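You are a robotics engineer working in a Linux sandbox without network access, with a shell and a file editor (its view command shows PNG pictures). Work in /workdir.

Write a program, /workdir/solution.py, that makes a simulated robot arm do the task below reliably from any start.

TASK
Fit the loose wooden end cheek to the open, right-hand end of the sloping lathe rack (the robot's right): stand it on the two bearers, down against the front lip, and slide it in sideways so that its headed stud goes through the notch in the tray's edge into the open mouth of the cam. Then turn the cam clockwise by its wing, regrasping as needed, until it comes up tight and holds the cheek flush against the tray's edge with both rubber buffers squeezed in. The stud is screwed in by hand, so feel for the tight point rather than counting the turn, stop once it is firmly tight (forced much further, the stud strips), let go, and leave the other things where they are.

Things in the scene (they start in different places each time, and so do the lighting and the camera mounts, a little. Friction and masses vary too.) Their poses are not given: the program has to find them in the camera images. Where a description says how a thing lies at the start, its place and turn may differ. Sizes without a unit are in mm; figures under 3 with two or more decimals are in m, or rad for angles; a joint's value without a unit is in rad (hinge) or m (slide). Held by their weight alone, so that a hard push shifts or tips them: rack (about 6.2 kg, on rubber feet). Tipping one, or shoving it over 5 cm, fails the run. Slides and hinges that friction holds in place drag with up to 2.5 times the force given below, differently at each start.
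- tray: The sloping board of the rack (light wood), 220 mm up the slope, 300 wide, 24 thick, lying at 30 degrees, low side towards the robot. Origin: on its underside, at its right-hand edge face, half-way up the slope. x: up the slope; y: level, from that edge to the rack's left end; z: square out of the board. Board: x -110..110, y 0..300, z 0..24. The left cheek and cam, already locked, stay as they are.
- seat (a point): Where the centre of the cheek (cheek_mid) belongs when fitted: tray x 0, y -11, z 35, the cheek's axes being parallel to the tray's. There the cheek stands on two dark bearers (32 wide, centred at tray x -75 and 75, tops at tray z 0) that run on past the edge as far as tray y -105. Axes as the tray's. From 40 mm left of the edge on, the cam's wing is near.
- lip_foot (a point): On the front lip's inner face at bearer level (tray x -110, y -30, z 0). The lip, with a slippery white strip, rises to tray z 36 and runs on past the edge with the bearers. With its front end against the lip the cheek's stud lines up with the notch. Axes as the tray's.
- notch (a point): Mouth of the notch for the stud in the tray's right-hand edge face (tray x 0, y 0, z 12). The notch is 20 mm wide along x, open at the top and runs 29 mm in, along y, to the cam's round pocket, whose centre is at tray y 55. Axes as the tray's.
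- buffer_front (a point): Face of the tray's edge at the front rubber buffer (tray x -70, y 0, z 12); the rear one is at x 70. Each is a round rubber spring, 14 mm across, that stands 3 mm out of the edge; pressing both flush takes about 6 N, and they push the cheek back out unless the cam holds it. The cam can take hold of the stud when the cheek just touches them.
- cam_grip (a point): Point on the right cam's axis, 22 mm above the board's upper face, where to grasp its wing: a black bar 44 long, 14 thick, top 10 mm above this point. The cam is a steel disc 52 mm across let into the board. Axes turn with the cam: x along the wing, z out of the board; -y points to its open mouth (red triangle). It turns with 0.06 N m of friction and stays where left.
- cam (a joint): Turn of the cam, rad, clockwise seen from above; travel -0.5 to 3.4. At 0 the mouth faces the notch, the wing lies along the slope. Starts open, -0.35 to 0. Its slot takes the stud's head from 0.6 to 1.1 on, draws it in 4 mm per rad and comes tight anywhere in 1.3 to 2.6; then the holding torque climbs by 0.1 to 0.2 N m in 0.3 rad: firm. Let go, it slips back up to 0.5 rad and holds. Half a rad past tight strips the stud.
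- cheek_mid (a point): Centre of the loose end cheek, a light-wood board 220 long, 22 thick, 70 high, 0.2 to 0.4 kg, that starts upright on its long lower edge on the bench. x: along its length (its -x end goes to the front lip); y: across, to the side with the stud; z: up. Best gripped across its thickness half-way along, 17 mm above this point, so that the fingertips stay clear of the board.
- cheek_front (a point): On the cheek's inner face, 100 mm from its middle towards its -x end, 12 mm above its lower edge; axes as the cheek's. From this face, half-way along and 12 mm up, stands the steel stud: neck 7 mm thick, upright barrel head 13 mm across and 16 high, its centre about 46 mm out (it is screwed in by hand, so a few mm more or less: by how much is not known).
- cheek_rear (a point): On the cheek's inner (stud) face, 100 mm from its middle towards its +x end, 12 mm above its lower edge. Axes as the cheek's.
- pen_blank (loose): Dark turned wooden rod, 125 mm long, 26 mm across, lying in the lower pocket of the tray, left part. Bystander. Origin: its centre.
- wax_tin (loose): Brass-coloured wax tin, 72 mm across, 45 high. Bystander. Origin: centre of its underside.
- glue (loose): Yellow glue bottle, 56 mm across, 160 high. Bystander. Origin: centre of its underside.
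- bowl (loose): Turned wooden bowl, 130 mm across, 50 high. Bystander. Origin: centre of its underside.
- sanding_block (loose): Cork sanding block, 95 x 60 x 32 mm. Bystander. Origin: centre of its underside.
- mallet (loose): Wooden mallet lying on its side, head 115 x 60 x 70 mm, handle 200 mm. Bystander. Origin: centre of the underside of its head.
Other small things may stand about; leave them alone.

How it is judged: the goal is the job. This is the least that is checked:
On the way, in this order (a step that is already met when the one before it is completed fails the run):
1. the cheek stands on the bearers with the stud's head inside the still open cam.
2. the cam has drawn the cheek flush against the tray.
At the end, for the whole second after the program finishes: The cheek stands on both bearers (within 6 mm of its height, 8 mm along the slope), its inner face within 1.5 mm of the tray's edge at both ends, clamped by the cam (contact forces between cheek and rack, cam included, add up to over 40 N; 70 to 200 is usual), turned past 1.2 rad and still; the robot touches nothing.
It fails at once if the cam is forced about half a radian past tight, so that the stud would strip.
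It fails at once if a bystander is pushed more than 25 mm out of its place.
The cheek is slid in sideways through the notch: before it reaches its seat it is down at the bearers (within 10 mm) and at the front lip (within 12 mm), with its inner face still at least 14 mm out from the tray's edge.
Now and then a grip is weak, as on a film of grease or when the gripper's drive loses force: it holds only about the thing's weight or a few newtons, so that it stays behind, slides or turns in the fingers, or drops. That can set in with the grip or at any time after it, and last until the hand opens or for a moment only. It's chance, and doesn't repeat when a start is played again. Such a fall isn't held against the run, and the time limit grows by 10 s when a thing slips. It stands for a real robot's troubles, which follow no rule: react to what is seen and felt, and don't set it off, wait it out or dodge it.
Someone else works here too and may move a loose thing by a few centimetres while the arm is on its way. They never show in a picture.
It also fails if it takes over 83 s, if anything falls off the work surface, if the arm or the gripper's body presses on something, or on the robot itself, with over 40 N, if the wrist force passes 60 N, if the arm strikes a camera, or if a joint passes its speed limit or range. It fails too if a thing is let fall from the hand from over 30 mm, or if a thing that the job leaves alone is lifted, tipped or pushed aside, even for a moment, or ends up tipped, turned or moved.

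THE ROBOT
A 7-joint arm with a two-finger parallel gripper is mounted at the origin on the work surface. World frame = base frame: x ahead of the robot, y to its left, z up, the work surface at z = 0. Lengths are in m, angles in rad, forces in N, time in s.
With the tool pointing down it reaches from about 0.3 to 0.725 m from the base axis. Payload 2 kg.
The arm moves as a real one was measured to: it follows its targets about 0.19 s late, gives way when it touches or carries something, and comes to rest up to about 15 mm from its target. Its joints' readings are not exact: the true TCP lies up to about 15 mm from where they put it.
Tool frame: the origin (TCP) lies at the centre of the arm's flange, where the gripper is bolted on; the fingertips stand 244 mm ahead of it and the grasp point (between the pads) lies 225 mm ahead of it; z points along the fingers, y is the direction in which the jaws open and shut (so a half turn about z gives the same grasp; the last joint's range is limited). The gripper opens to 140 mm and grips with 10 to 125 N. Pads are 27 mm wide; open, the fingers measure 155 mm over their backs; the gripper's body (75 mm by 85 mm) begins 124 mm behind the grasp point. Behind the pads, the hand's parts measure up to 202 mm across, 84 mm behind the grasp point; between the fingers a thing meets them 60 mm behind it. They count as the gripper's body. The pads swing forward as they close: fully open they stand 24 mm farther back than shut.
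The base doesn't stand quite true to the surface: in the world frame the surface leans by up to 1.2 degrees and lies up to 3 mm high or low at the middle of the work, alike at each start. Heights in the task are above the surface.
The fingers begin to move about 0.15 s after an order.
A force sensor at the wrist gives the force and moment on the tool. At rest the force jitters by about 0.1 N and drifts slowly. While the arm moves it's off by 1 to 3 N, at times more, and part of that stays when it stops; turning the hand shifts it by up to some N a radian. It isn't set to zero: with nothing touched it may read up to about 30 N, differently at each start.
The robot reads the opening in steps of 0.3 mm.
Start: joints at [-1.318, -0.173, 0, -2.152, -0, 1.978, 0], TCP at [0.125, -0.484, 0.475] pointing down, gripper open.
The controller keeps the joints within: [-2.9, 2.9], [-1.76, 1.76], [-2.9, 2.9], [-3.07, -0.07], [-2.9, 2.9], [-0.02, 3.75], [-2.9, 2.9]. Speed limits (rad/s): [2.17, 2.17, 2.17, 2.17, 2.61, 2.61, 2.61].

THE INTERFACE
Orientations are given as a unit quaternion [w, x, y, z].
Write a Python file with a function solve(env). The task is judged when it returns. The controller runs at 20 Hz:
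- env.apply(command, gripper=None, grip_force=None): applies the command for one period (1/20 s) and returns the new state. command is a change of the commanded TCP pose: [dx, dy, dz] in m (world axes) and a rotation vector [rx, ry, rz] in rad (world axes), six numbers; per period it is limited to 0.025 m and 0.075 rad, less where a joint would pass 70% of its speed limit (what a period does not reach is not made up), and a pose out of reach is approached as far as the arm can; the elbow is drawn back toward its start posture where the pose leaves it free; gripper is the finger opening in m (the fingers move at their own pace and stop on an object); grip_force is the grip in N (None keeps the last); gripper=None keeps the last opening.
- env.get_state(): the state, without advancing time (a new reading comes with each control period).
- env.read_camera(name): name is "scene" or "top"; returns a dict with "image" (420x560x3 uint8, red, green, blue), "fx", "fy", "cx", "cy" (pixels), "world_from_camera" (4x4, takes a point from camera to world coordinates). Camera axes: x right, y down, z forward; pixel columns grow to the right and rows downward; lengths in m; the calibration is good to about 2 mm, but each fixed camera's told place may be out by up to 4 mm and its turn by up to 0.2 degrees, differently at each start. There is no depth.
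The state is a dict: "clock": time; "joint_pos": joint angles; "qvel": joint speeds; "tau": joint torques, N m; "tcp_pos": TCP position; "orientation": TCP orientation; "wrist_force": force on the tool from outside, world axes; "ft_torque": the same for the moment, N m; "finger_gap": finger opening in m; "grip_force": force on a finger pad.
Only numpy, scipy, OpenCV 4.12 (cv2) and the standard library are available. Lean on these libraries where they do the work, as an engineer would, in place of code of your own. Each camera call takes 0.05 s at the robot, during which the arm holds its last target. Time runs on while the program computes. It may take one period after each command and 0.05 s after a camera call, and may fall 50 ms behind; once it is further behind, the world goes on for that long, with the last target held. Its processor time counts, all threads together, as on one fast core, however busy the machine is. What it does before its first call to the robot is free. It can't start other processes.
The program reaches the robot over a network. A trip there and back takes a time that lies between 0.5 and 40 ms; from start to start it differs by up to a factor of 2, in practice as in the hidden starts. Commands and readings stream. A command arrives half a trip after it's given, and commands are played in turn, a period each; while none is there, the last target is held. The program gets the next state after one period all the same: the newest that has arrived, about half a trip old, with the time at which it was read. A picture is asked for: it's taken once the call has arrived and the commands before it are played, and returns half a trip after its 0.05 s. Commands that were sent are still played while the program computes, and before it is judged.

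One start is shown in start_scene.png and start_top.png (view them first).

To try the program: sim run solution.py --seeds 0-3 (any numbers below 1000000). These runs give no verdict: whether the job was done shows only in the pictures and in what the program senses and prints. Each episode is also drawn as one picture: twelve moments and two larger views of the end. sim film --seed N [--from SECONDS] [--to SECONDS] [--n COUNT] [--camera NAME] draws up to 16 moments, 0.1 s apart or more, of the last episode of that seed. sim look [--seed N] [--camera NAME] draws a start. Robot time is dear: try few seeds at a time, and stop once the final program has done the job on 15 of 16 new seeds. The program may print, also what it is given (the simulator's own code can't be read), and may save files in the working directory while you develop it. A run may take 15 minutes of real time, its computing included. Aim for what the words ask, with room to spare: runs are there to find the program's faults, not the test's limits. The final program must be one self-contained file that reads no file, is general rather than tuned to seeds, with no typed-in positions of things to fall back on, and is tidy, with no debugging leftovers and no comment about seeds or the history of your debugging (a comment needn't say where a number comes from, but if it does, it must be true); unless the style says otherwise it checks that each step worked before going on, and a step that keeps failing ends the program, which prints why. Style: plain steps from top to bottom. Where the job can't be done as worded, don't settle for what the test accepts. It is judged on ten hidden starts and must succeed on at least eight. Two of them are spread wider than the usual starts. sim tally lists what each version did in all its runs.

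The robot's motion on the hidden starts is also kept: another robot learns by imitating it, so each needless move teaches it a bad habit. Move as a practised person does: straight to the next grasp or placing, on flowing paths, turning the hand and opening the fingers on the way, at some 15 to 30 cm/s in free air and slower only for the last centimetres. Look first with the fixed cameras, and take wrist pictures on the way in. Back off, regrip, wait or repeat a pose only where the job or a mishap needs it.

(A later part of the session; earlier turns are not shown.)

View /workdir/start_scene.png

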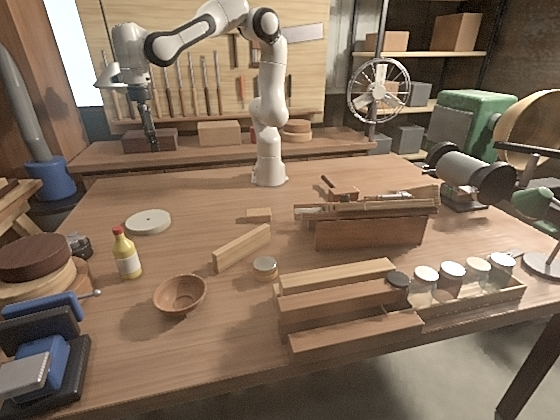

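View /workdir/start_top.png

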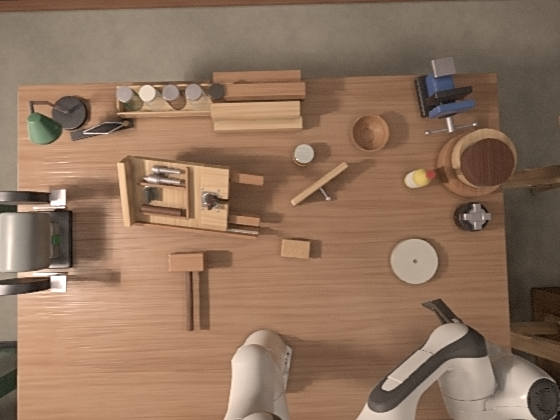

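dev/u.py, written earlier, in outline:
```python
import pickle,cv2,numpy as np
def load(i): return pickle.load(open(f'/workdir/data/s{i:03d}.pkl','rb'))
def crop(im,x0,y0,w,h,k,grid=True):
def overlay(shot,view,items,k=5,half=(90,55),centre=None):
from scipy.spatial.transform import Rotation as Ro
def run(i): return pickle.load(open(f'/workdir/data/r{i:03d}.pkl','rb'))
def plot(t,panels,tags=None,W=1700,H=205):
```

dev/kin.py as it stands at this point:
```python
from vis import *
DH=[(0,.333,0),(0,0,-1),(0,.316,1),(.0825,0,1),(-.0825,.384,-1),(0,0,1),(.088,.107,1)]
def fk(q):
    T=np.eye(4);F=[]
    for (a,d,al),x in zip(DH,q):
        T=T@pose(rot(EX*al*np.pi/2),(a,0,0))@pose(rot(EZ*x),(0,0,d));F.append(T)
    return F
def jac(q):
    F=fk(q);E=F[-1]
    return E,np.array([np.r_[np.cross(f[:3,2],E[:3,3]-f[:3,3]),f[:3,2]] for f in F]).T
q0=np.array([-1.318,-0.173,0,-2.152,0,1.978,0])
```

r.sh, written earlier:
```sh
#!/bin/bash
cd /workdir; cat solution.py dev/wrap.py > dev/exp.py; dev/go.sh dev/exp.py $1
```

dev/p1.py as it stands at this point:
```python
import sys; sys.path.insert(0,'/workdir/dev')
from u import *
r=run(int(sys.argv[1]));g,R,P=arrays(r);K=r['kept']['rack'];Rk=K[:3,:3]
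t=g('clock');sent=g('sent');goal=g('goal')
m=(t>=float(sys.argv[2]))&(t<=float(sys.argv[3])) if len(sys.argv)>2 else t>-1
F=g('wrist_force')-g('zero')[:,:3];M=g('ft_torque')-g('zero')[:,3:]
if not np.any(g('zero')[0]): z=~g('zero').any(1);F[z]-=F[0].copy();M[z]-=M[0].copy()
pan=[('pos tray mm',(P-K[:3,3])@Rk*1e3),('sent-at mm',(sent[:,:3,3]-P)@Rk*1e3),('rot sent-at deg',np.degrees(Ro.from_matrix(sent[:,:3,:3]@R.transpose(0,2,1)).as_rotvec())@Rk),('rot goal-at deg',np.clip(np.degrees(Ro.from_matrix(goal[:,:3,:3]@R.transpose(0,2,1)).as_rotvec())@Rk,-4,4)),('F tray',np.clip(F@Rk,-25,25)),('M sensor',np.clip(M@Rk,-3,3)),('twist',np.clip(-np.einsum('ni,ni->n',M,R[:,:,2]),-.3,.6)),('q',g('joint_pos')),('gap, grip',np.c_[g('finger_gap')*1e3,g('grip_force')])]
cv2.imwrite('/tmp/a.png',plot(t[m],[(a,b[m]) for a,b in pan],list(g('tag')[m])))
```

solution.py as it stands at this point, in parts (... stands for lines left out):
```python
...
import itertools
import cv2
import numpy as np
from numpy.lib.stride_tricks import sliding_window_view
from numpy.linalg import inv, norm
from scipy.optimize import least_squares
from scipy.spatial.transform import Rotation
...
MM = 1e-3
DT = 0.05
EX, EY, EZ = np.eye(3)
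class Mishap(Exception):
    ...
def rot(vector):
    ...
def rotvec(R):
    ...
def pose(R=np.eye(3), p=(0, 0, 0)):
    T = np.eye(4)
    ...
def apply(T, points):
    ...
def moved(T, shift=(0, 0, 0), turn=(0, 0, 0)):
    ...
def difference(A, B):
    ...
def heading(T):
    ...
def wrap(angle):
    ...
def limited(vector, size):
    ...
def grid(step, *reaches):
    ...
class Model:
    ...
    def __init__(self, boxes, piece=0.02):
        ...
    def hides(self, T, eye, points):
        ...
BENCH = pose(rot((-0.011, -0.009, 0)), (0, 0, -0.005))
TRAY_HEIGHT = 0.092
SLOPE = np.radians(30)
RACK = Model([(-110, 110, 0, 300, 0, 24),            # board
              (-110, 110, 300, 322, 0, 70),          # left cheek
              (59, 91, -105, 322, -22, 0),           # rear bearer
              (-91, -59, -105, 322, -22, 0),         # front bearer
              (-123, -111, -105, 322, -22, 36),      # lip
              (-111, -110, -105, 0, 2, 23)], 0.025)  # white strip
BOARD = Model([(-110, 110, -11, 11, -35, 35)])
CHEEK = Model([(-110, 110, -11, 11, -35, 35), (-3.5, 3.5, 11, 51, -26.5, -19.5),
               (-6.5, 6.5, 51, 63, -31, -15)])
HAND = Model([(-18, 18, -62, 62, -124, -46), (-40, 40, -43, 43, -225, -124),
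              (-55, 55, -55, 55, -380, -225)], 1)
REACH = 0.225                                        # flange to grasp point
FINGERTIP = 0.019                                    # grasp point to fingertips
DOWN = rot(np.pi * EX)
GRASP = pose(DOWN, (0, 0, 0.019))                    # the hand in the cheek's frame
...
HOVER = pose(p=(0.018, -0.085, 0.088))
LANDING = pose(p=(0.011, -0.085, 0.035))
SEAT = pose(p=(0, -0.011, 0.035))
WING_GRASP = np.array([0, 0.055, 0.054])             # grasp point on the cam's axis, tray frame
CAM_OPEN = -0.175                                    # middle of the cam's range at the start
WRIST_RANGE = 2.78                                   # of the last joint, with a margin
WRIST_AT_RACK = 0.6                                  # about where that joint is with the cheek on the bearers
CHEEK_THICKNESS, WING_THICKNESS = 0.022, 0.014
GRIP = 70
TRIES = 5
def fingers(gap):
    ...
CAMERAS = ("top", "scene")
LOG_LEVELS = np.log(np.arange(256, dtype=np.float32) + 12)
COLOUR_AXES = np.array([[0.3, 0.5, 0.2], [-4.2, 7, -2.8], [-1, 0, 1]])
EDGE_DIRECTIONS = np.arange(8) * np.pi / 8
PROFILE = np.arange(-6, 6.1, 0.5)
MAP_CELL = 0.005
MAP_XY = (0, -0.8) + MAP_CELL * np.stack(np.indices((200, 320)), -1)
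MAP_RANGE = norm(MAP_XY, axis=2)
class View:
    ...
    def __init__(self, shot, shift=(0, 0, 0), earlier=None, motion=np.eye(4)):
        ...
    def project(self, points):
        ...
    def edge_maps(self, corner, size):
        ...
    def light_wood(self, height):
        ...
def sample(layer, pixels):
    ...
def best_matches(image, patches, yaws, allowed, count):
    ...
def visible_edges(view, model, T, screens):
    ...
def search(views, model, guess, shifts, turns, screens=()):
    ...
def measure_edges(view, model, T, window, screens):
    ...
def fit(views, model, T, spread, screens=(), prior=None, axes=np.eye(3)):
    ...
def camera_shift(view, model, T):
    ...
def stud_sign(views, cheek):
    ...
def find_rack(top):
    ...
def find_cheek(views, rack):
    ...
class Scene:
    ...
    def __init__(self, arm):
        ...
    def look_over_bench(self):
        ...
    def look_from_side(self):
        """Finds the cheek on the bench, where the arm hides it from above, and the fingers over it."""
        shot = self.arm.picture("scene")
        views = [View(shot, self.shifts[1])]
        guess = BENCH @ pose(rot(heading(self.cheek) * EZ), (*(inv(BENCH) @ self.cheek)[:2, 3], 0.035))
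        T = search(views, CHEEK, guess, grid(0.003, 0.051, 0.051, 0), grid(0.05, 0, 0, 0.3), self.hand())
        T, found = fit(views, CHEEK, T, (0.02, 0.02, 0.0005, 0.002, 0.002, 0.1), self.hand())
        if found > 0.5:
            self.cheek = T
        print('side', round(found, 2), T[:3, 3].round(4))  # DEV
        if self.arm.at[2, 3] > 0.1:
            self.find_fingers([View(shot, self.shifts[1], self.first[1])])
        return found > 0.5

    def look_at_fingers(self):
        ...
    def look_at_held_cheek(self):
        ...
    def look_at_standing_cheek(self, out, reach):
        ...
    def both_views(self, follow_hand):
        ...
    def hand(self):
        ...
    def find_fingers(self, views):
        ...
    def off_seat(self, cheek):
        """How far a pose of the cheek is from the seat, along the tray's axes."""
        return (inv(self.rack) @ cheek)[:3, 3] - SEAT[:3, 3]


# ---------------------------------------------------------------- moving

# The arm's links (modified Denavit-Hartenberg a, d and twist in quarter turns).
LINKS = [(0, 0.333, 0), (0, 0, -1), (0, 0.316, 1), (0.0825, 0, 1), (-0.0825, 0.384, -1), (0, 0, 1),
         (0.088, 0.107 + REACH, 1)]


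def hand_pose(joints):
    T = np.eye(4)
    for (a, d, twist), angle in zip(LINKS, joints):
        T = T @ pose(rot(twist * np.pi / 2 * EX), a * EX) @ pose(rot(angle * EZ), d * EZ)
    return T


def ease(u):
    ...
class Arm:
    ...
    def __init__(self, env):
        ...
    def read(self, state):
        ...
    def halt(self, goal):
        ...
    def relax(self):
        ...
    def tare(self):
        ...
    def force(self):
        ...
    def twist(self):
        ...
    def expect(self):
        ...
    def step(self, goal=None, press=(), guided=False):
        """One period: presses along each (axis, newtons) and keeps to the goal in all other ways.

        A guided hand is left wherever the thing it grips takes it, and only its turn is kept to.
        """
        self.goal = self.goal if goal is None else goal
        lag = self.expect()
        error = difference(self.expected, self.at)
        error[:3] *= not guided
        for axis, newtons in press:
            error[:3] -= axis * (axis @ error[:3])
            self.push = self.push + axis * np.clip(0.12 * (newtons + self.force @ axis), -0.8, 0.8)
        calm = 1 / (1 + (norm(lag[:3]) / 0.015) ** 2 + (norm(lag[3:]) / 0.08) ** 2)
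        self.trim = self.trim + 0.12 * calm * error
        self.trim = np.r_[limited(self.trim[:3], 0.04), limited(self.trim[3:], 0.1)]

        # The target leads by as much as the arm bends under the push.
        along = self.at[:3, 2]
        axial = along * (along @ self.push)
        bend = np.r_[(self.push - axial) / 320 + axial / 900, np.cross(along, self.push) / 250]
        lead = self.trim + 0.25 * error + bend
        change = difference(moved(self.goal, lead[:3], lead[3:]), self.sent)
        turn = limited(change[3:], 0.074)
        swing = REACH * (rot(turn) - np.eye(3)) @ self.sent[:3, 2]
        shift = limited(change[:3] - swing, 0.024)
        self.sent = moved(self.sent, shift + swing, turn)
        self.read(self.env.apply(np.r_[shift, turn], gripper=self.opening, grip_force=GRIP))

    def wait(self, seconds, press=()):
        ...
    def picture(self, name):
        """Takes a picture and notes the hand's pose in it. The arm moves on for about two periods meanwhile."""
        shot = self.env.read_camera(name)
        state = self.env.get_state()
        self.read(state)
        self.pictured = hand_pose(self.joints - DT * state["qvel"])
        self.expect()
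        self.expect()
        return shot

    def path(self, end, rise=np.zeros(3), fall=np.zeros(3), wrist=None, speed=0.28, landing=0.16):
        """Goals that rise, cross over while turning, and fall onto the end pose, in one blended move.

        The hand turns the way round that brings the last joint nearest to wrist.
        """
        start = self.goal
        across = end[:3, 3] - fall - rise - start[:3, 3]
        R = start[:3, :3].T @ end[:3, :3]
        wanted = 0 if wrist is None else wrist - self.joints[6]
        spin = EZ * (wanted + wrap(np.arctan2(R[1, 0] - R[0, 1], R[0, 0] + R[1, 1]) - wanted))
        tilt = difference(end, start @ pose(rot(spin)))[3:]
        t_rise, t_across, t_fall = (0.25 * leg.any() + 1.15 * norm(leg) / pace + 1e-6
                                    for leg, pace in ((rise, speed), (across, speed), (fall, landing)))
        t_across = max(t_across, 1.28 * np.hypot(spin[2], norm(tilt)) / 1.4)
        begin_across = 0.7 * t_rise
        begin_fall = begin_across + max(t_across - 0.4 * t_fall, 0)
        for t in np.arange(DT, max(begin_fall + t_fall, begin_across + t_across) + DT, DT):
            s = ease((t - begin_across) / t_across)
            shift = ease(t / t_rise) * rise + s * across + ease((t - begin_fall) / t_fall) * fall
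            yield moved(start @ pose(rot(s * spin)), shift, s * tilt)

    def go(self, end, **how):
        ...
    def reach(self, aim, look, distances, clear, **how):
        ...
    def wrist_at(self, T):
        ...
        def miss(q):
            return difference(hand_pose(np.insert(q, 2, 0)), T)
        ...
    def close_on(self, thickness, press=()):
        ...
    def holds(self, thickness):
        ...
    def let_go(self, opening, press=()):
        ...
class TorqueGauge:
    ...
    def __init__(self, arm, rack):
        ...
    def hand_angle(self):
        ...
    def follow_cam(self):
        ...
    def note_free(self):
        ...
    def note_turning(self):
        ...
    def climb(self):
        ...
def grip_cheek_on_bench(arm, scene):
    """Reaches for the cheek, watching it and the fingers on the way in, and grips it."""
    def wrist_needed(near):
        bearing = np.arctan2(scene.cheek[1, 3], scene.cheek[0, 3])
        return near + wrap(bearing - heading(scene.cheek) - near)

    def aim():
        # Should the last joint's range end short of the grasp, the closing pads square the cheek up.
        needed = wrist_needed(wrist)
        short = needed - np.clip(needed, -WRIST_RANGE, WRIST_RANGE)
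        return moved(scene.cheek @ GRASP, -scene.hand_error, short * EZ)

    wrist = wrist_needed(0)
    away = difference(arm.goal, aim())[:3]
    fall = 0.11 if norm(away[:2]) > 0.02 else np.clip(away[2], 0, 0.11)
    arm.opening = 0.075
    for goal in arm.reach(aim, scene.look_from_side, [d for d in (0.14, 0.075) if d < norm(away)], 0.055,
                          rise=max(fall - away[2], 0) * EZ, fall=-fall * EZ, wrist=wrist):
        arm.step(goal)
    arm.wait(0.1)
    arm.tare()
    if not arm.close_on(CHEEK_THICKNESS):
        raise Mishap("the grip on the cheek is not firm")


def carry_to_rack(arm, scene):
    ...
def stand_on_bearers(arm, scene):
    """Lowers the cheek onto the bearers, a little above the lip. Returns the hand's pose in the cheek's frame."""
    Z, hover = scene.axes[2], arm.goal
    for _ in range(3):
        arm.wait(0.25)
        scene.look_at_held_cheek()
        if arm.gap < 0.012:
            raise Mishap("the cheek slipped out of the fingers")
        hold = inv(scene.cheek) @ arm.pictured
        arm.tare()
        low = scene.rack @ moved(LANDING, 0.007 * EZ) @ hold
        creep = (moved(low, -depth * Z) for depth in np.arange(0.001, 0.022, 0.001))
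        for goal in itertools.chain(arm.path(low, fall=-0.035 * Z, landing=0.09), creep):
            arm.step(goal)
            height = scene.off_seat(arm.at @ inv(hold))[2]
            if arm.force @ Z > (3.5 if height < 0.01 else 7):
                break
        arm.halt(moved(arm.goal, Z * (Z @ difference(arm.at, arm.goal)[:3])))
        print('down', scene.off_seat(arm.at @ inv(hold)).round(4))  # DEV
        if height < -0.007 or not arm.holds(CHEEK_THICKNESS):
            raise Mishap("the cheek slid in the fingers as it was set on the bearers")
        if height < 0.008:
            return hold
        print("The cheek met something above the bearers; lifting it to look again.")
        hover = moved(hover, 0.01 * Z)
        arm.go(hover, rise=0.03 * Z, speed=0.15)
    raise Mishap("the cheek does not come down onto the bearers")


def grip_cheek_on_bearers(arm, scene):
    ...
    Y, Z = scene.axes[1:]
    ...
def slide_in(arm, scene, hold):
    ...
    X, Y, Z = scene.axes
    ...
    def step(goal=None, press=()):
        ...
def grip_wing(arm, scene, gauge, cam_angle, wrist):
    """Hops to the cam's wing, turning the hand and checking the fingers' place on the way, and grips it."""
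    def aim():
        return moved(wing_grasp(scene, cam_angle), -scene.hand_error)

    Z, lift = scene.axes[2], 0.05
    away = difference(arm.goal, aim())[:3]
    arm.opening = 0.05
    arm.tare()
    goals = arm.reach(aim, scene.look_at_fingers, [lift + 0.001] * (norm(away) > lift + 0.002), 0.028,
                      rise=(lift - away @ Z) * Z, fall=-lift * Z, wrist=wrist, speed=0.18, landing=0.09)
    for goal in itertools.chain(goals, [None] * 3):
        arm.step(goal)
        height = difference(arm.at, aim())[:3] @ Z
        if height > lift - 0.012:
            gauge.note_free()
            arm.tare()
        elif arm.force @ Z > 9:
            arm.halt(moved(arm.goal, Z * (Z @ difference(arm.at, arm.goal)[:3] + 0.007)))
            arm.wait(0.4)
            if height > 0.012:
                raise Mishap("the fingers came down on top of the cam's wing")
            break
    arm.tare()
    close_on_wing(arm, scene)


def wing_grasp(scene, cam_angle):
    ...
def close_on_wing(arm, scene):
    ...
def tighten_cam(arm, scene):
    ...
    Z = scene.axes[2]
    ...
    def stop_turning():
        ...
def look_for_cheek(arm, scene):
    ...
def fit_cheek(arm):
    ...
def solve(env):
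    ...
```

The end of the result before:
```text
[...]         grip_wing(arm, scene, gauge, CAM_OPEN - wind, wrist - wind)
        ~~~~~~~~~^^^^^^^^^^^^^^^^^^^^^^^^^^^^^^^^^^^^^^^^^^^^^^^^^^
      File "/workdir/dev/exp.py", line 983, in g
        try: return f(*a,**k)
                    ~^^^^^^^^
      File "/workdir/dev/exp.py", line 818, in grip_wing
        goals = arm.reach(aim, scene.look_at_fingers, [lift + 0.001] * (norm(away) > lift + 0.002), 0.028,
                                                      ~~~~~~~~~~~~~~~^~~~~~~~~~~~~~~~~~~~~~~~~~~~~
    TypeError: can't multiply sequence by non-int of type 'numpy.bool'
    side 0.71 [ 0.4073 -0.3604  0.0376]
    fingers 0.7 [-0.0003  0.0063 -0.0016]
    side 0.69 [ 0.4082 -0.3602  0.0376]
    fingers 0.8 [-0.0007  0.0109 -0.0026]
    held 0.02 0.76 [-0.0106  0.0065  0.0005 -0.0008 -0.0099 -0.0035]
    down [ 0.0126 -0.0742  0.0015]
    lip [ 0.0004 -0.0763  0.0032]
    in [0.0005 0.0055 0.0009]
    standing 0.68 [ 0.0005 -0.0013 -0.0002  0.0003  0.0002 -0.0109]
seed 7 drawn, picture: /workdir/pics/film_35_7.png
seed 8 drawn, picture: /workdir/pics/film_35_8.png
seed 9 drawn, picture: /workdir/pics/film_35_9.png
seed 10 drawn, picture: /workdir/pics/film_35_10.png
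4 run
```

```bash
cd /workdir; wc solution.py; python3 - <<'E'
import sys; sys.path.insert(0,'dev')
from u import *
for s,tm in((8,2.9),(9,1.9)):
    r=run(s);g,R,P=arrays(r);i=np.searchsorted(g('clock'),tm);d=P[i-1:i+2]-r['kept']['cheek'][:3,3];print(s,np.linalg.norm(d,axis=1),d[1],[x[4]['clock'] for x in r['shots'][2:4]])
    print([np.linalg.norm(P[x[2]]-r['kept']['cheek'][:3,3]) for x in r['shots'][2:4]])
    print(np.abs(g('qvel')).max(0))
E
python3 dev/p1.py 9; cp /tmp/a.png /tmp/c.png; python3 dev/p1.py 7
```

View /tmp/a.png

View /tmp/c.png

```text
  953  5461 42631 solution.py
8 [0.18483146 0.17075771 0.16643719] [-0.07739307 -0.04163875  0.14640602] [2.8833, 3.65]
[np.float64(0.17075770835500093), np.float64(0.11493263137381879)]
[0.30282321 0.43233098 0.47351519 0.52936221 0.41031626 0.64499272
 1.60271651]
9 [0.19344727 0.17477691 0.16875005] [-0.0838418  -0.01812752  0.15227906] [1.9417, 2.5167]
[np.float64(0.17477690964752352), np.float64(0.11905439584081175)]
[0.42041738 0.41108602 0.38378397 0.37496577 0.27494289 0.626557
 1.77660874]
```

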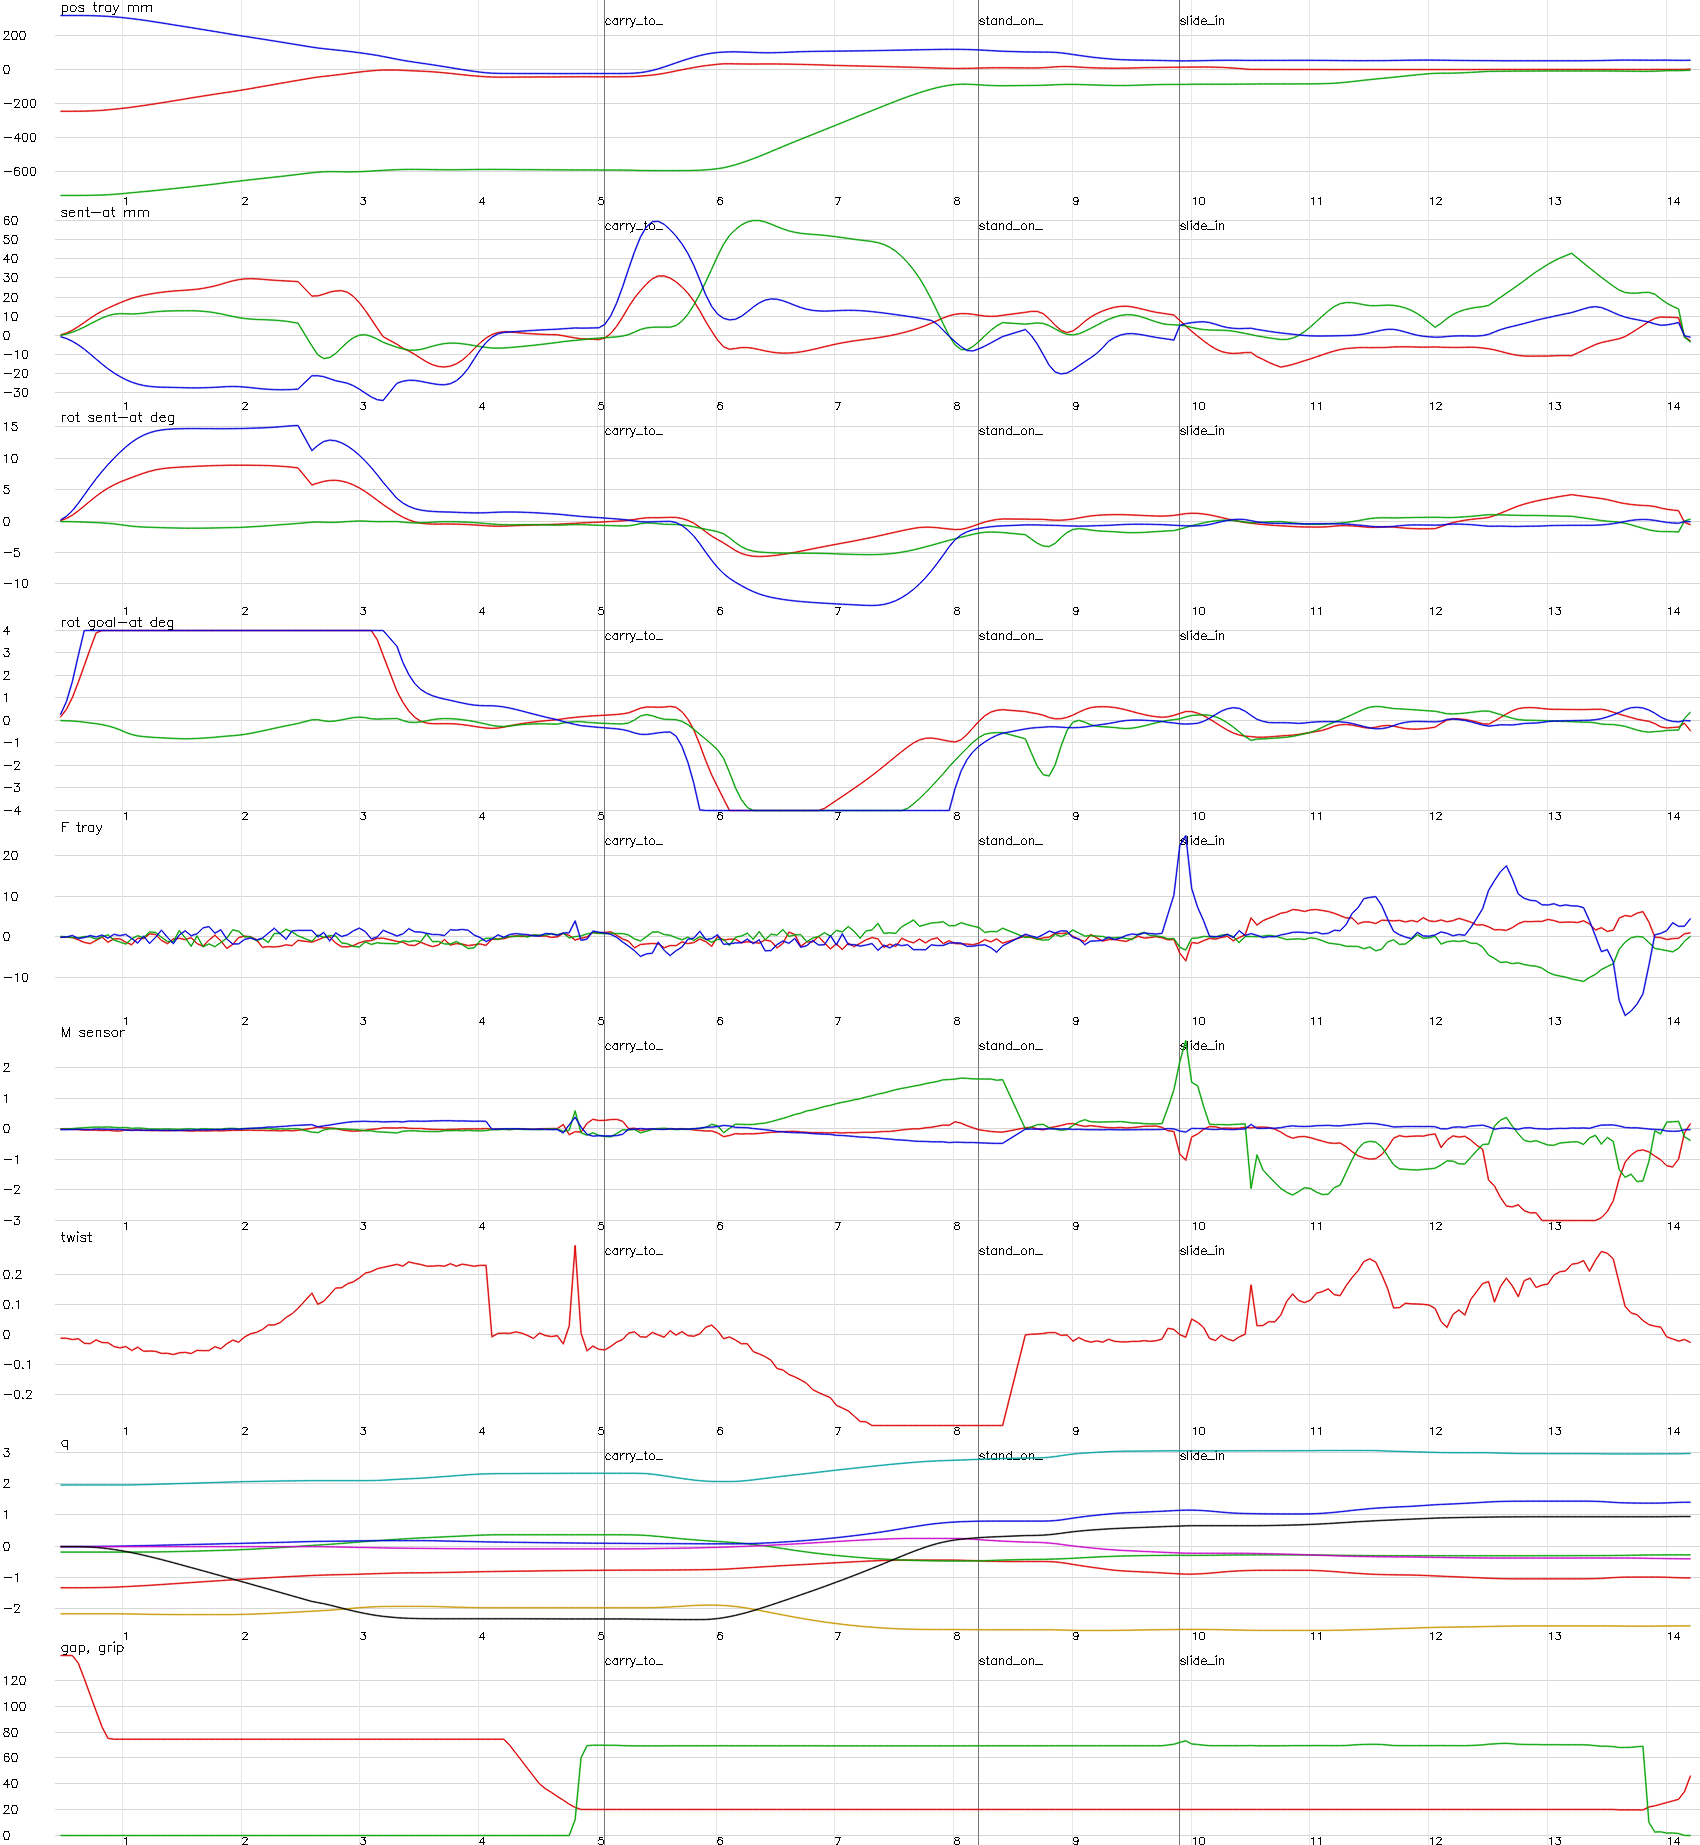

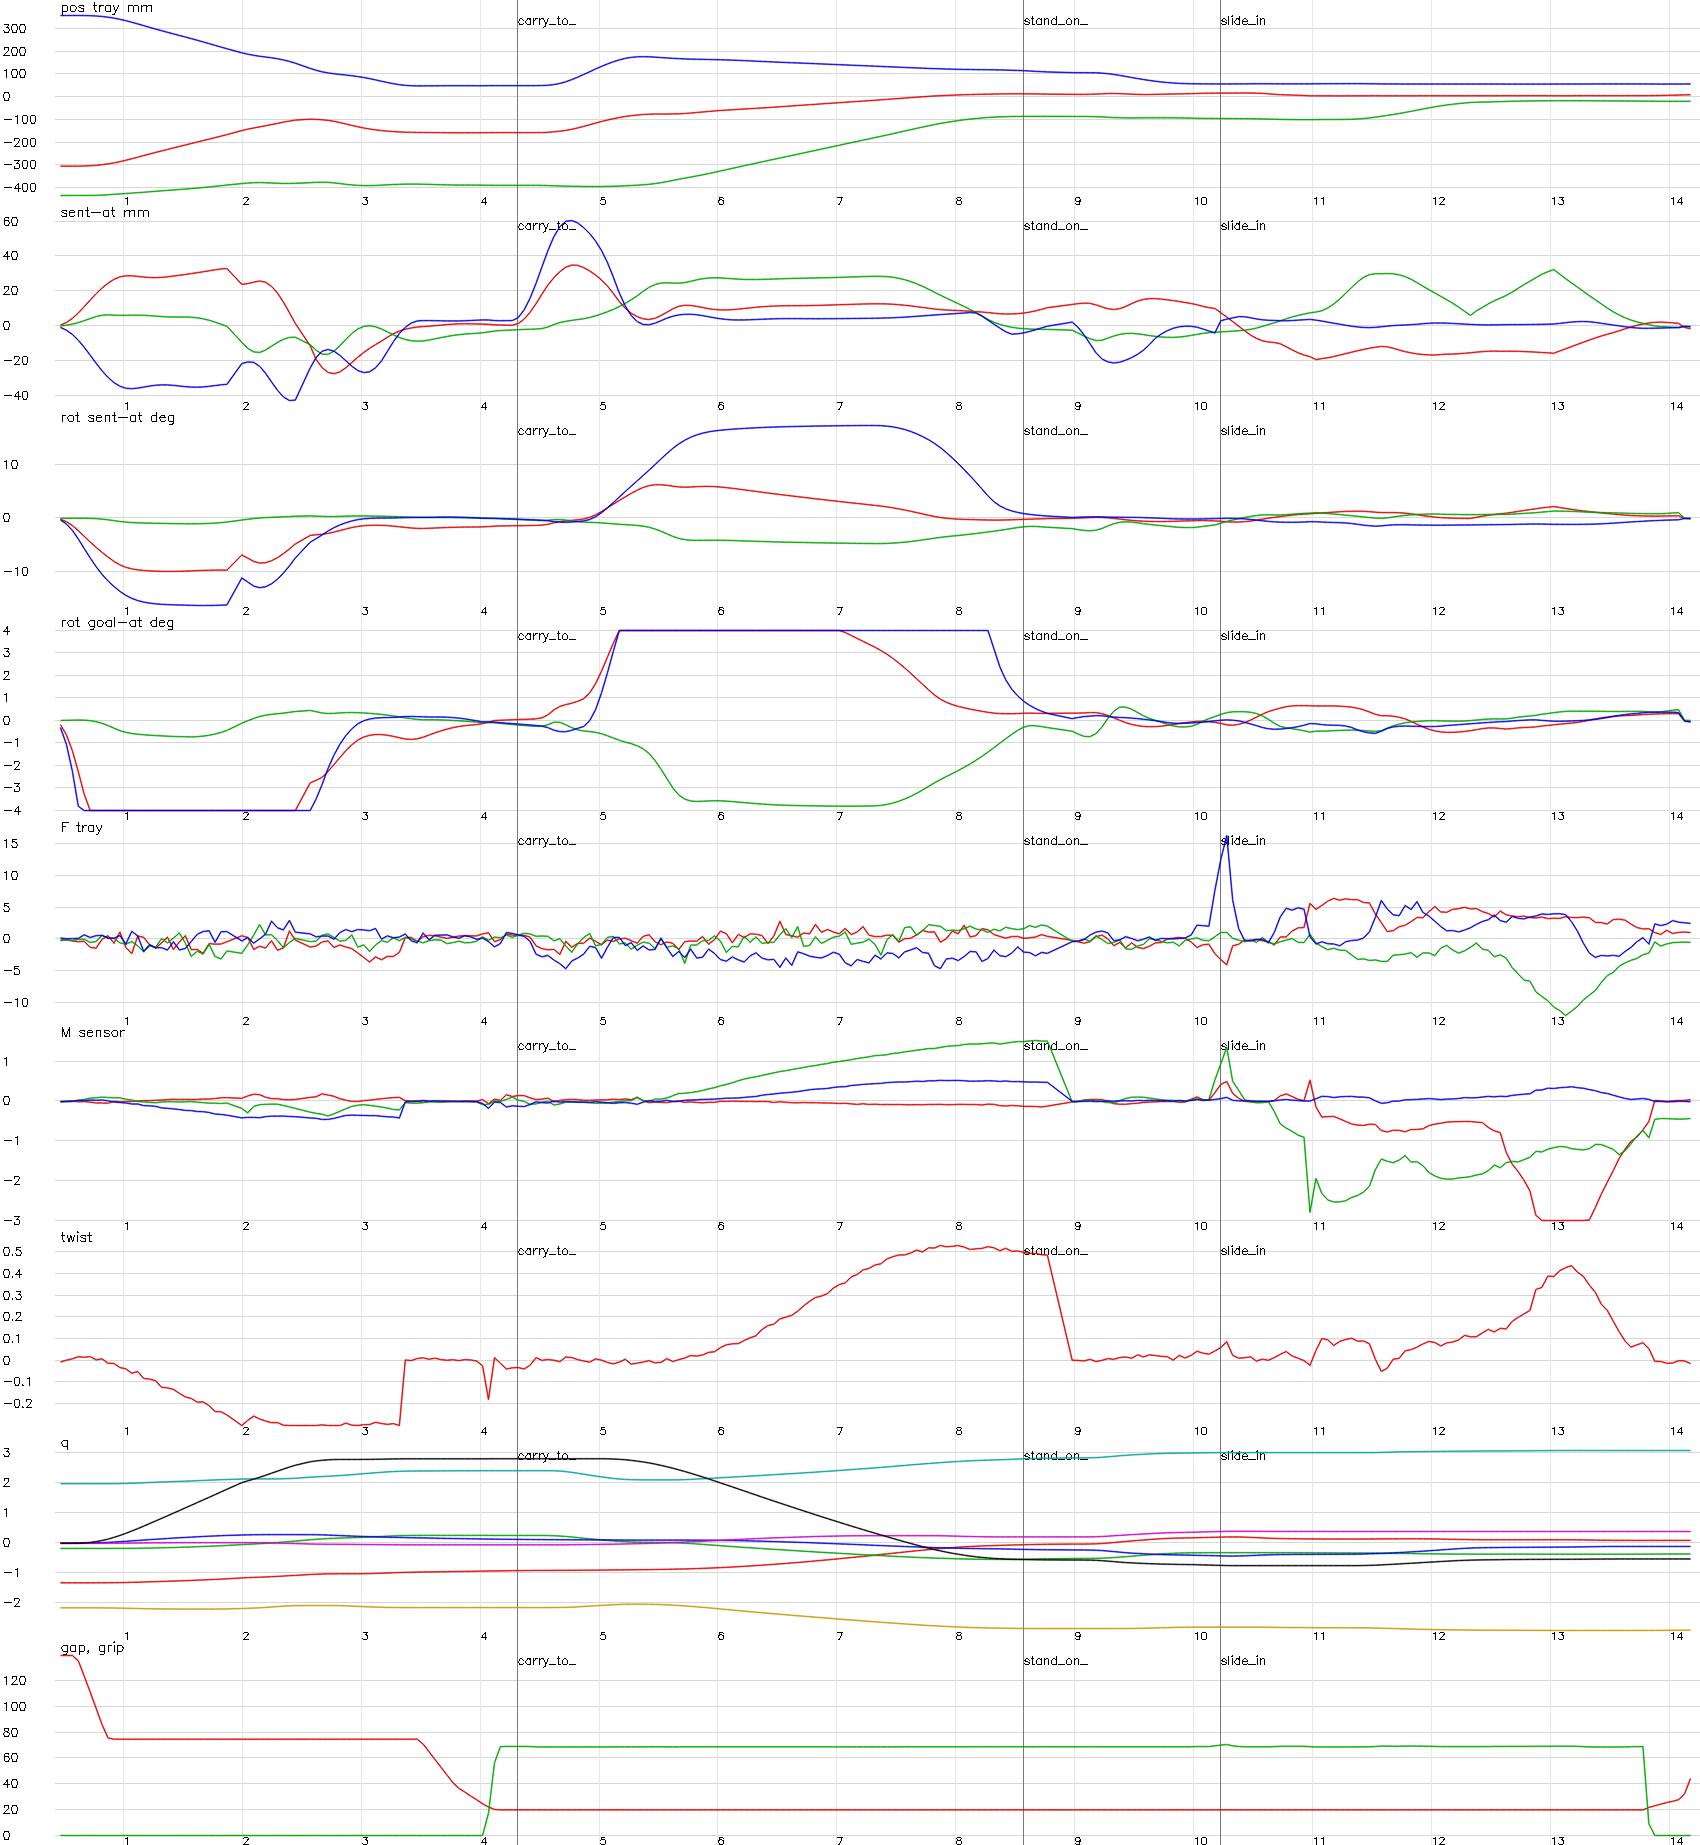

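```bash
cd /workdir; for s in 7 8 9; do cp data/r00$s.pkl data/r91$s.pkl; done; cp data/r010.pkl data/r920.pkl; cat > dev/id4.py <<'E'
import sys; sys.path.insert(0,'/workdir/dev')
from u import *
from kin import *
from scipy.optimize import least_squares
np.set_printoptions(precision=3,suppress=True,linewidth=200)
D=[]
for s in (902,903,914,915,916,917,918,919,920):
    r=run(s);g,R,P=arrays(r);Q=g('joint_pos');S=g('sent');W=np.c_[g('wrist_force'),g('ft_torque')]-g('zero');tag=g('tag');K=r['kept']['rack'][:3,:3]
    for i in range(5,len(Q)):
        if tag[i]=='slide_in' and g('grip_force')[i]>50 and np.abs(g('qvel')[i]).max()<.08:
            T=S[i-1]@pose(p=(0,0,-.225));E,J=jac(Q[i])
            D.append((J,np.r_[T[:3,3]-E[:3,3],rotvec(T[:3,:3]@E[:3,:3].T)],W[i],R[i][:,2],K))
print(len(D))
Kq=np.array([40,30,50,25,35,25,10.])
def res(p):
    o=[]
    for J,d,w,z,K in D:
        C=J@np.linalg.solve(np.diag(Kq*p[0])+J.T@np.diag([p[1]]*3+[p[2]]*3)@J,J.T)
        o.append((d+C@np.r_[w[:3],w[3:]-np.cross(p[3]*z,w[:3])])*np.repeat([1e3,225],3))
    return np.array(o).ravel()
f=least_squares(res,[1,400,15,.05],x_scale=[1,400,15,.1]);print(f.x,f.fun.reshape(-1,6).std(0),np.array([d[1] for d in D]).std(0)*np.repeat([1e3,225],3))
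for J,d,w,z,K in D[::len(D)//8]:
    p=f.x;C=J@np.linalg.solve(np.diag(Kq*p[0])+J.T@np.diag([p[1]]*3+[p[2]]*3)@J,J.T)
    b=C@np.r_[K[:,1],np.cross(.26*z,K[:,1])];print((b[:3]+np.cross(b[3:],.225*z))@K*1e3,b[3:]@K*1e3)
E
python3 dev/id4.py
```

```text
187
[   2.102  136.592 1411.277   -4.126] [5.92  3.206 2.962 2.807 2.429 1.715] [7.04  8.646 4.102 4.385 2.963 2.341]
[-0.43   1.565  0.442] [ 0.305 -0.036  0.055]
[-0.129  1.615  0.373] [ 0.335 -0.004  0.066]
[-0.036  1.205  0.336] [0.422 0.012 0.049]
[-0.189  0.939  0.178] [ 0.47  -0.018  0.055]
[-0.458  1.618  0.449] [ 0.303 -0.043  0.06 ]
[ 0.045  1.297 -0.326] [ 0.356 -0.016  0.045]
[-0.092  1.138 -0.223] [ 0.396 -0.029  0.05 ]
[-0.191  1.123 -0.14 ] [ 0.553 -0.044  0.033]
[0.01  1.167 0.334] [0.522 0.014 0.039]
```

```bash
cd /workdir; cat >> dev/id4.py <<'E'
print('---- force only, contact 0.26 ahead of the flange')
def res(p,full=True):
    o=[]
    for J,d,w,z,K in D:
        C=J@np.linalg.solve(np.diag(Kq*p[0])+J.T@np.diag([p[1]]*3+[p[2]]*3)@J,J.T)
        f=w[:3]+(0,0,0)
        e=d+C@np.r_[f,np.cross(.26*z,f)]
        if not full:
            ax=z*(z@f);b=np.cross(z,f)/250;e=d+np.r_[(f-ax)/320+ax/900-np.cross(b,.225*z),b]
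        o.append(np.r_[(e[:3]+np.cross(e[3:],.225*z))@K*1e3,e[3:]@K*225])
    return np.array(o).ravel()
print('simple',res([1,400,15],False).reshape(-1,6).std(0))
for p in([1,400,15],[1,750,15]):print(p,res(p).reshape(-1,6).std(0))
f=least_squares(res,[1,400,15],x_scale=[1,400,15],bounds=(0,1e4));print(f.x,f.fun.reshape(-1,6).std(0),f.fun.reshape(-1,6).mean(0))
for J,d,w,z,K in D[::len(D)//8]:
    p=f.x;C=J@np.linalg.solve(np.diag(Kq*p[0])+J.T@np.diag([p[1]]*3+[p[2]]*3)@J,J.T)
    for k in range(3):
        b=C@np.r_[K[:,k],np.cross(.26*z,K[:,k])];print((b[:3]+np.cross(b[3:],.225*z))@K*1e3,end='')
    print()
E
python3 dev/id4.py | sed -n '/----/,$p'
```

```text
---- force only, contact 0.26 ahead of the flange
simple [4.879 5.081 6.194 2.774 2.47  1.54 ]
[1, 400, 15] [4.503 4.449 3.658 1.814 2.937 2.132]
[1, 750, 15] [4.481 5.797 3.672 1.88  2.671 1.754]
[  0.25  574.949  42.144] [4.551 5.151 4.302 2.104 2.467 1.578] [ 1.566  4.216  6.367  0.065 -2.144 -2.44 ]
[ 2.632 -0.129  0.712][-0.115  2.895  0.274][0.643 0.281 0.66 ]
[2.647 0.081 0.69 ][ 0.095  2.903 -0.118][ 0.617 -0.076  0.832]
[2.737 0.152 0.467][ 0.168  2.674 -0.149][ 0.418 -0.111  1.133]
[2.801 0.076 0.438][ 0.099  2.637 -0.079][ 0.401 -0.054  1.15 ]
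[ 2.759 -0.15   0.576][-0.149  2.775  0.496][0.543 0.481 0.547]
[ 2.649 -0.13   0.507][-0.139  2.778  0.042][0.444 0.017 1.124]
[ 2.75  -0.153  0.443][-0.151  2.627  0.092][0.391 0.068 1.186]
[ 2.865 -0.085  0.252][-0.078  2.476  0.017][0.223 0.011 1.374]
[2.84  0.128 0.314][ 0.136  2.516 -0.171][ 0.279 -0.137  1.302]
```

```bash
cd /workdir; cat > dev/ed.py <<'E'
class Ed:
    def __init__(s,p='/workdir/solution.py'): s.p=p;s.t=open(p).read()
    def cut(s,a,b,new):
        i=s.t.index(a);j=s.t.index(b,i);s.t=s.t[:i]+new+s.t[j:]
    def rep(s,a,b):
        assert a in s.t,a
        s.t=s.t.replace(a,b)
    def save(s): open(s.p,'w').write(s.t)
E
python3 - <<'E'
import sys; sys.path.insert(0,'dev')
from ed import Ed
e=Ed()
e.cut("def hand_pose(joints)","def ease(",'''# Springs that hold the joints and the flange to their targets; they roughly match how the arm gives way.
JOINT_SPRINGS = np.diag([40, 30, 50, 25, 35, 25, 10])
FLANGE_SPRINGS = np.diag([400, 400, 400, 15, 15, 15])


def link_poses(joints):
    """The poses of the arm's links; the last is the hand's."""
    steps = (pose(rot(twist * np.pi / 2 * EX), a * EX) @ pose(rot(angle * EZ), d * EZ)
             for (a, d, twist), angle in zip(LINKS, joints))
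    return np.array(list(itertools.accumulate(steps, np.matmul)))


def bend(joints, force):
    """The shift and turn by which the hand gives way to a force just beyond the fingertips."""
    links = link_poses(joints)
    axes, origins = links[:, :3, 2], links[:, :3, 3]
    flange, hand, contact = (np.hstack([np.cross(axes, apply(links[-1], ahead * EZ) - origins), axes]).T
                             for ahead in (-REACH, 0, 0.035))
    return hand @ np.linalg.solve(JOINT_SPRINGS + flange.T @ FLANGE_SPRINGS @ flange, force @ contact[:3])


''')
e.rep("         (0.088, 0.107 + REACH, 1)]\n\n\n","         (0.088, 0.107 + REACH, 1)]\n")
e.cut("\n        # The target leads by","        change = difference","        lead = self.trim + 0.25 * error + bend(self.joints, self.push)\n")
e.rep('hand_pose(self.joints - DT * state["qvel"])','link_poses(self.joints - DT * state["qvel"])[-1]')
e.rep("hand_pose(np.insert(q, 2, 0))","link_poses(np.insert(q, 2, 0))[-1]")
e.rep("t_across = max(t_across, 1.28 * np.hypot(spin[2], norm(tilt)) / 1.4)","t_across = max(t_across, 0.92 * np.hypot(spin[2], norm(tilt)), 0.8 * abs(wanted) * (abs(wanted) > 1.5))")
e.rep("(0.14, 0.075) if d < norm(away)], 0.055","(0.115, 0.055) if d < norm(away)], 0.05")
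e.rep("moved(LANDING, 0.007 * EZ)","moved(LANDING, 0.006 * EZ)")
e.rep("np.arange(0.001, 0.022, 0.001)","np.arange(0, 0.02, 0.0007)")
e.rep("[lift + 0.001] * (norm(away) > lift + 0.002)","[lift + 0.001] if norm(away) > lift + 0.002 else []")
e.rep("if self.arm.at[2, 3] > 0.1:","if self.arm.pictured[2, 3] > 0.095:")
e.save()
E
sed -i 's/hand_pose(\(.*\))$/link_poses(\1)[-1]/' dev/t5.py; dev/r.sh 7-10
```

```text
seed 7: ran (26.58 s, 0.35 s of it while the program computed)
  peaks (forces smoothed over 0.04 s; joint_speed as a share of its limit): {'wrist_N': 13.69, 'joint_speed': 0.6}
  printed:
    side 0.84 [ 0.4883 -0.3699  0.0384]
    fingers 0.75 [-0.0008  0.0086 -0.0014]
    side 0.84 [ 0.4884 -0.3699  0.0384]
    fingers 0.88 [-0.0006  0.0067 -0.0003]
    held 0.02 0.7 [-0.0057  0.0004  0.0025  0.0016  0.055  -0.0048]
    held 0.12 0.7 [-0.0053  0.0005  0.0027  0.0013  0.0631 -0.0041]
    down [ 0.0114 -0.0736  0.0038]
    lip [-0.0012 -0.0689  0.0017]
    in [-0.0014  0.0055  0.0042]
    standing 0.66 [-0.0011 -0.0023 -0.0003 -0.0004  0.     -0.0074]
    fingers 0.62 [-0.0065 -0.0036  0.0002]
    The cam is firm at 2.09 rad: its torque climbed 0.11 N m in the last 0.3 rad.
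    standing 0.69 [-0.0012  0.0009 -0.0006 -0.0007  0.0003 -0.0066]
    The cheek is fitted; the cameras put it -0.9 mm from flush.
seed 8: ran (27.22 s, 0.31 s of it while the program computed)
  peaks (forces smoothed over 0.04 s; joint_speed as a share of its limit): {'wrist_N': 12.23, 'joint_speed': 0.49}; upsets: ['cheek was moved 16 mm at 2.9 s']
  printed:
    side 0.79 [ 0.4789 -0.2479  0.0371]
    fingers 0.9 [-0.0008  0.0056  0.0002]
    side 0.77 [ 0.479 -0.248  0.037]
    fingers 0.73 [-0.0005  0.0044  0.001 ]
    held 0.02 0.76 [-0.0105  0.002   0.0038 -0.0016  0.0298 -0.0086]
    down [ 0.0119 -0.0733  0.0026]
    lip [ 0.0005 -0.0742  0.0027]
    in [0.     0.0049 0.0031]
    standing 0.65 [ 0.0003 -0.0037  0.0001 -0.0008 -0.0002 -0.0003]
    fingers 0.67 [-0.0049 -0.0044  0.0036]
    The cam is firm at 2.03 rad: its torque climbed 0.11 N m in the last 0.3 rad.
    standing 0.7 [ 0.0022  0.      0.0001 -0.0007 -0.0004  0.0037]
    The cheek is fitted; the cameras put it -0.0 mm from flush.
seed 9: ran (23.98 s, 0.28 s of it while the program computed)
  peaks (forces smoothed over 0.04 s; joint_speed as a share of its limit): {'wrist_N': 11.25, 'joint_speed': 0.6}; upsets: ['cheek was moved 22 mm at 2.1 s']
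  printed:
    side 0.66 [ 0.4035 -0.3991  0.038 ]
    fingers 0.61 [-0.0001  0.0079 -0.0038]
    side 0.65 [ 0.4009 -0.3996  0.038 ]
    fingers 0.72 [ 0.0001  0.0081 -0.0039]
    held 0.02 0.79 [-0.006   0.0083 -0.0013 -0.0024  0.0091 -0.0045]
    down [ 0.0125 -0.0747  0.0033]
    lip [-0.0004 -0.0779  0.0033]
    in [0.0005 0.0035 0.0033]
    standing 0.83 [-0.0023 -0.0012 -0.0001  0.0006 -0.0001 -0.0061]
    fingers 0.75 [-0.0007  0.0021  0.0019]
    The cam is firm at 1.69 rad: its torque climbed 0.17 N m in the last 0.3 rad.
    standing 0.82 [-0.0001  0.0007 -0.0001  0.0001 -0.0003  0.0061]
    The cheek is fitted; the cameras put it -0.7 mm from flush.
seed 10: ran (26.72 s, 0.34 s of it while the program computed)
  peaks (forces smoothed over 0.04 s; joint_speed as a share of its limit): {'wrist_N': 14.22, 'joint_speed': 0.46}
  printed:
    side 0.7 [ 0.4077 -0.3603  0.0376]
    fingers 0.78 [-0.0012  0.0102 -0.001 ]
    side 0.69 [ 0.4084 -0.36    0.0376]
    fingers 0.79 [-0.0007  0.011  -0.0018]
    held 0.02 0.81 [-0.0101  0.0061  0.001   0.004   0.0298 -0.0066]
    down [ 0.0118 -0.0735  0.0035]
    Try 1: the cheek slid in the fingers on the bearers.
    standing 0.74 [-0.0018 -0.0719  0.0005  0.0001  0.0002 -0.0544]
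    lip [-0.0023 -0.0718 -0.0002]
    in [-0.0026  0.0061 -0.0008]
    standing 0.67 [ 0.0004 -0.0019 -0.0001  0.0002  0.0002  0.0008]
    fingers 0.68 [-0.0039  0.0007 -0.0008]
    The cam is firm at 2.29 rad: its torque climbed 0.10 N m in the last 0.3 rad.
    standing 0.69 [ 0.0006  0.0004 -0.0001  0.0011  0.0001 -0.0118]
    The cheek is fitted; the cameras put it -0.4 mm from flush.
seed 7 drawn, picture: /workdir/pics/film_39_7.png
seed 8 drawn, picture: /workdir/pics/film_39_8.png
seed 9 drawn, picture: /workdir/pics/film_39_9.png
seed 10 drawn, picture: /workdir/pics/film_39_10.png
4 run
```

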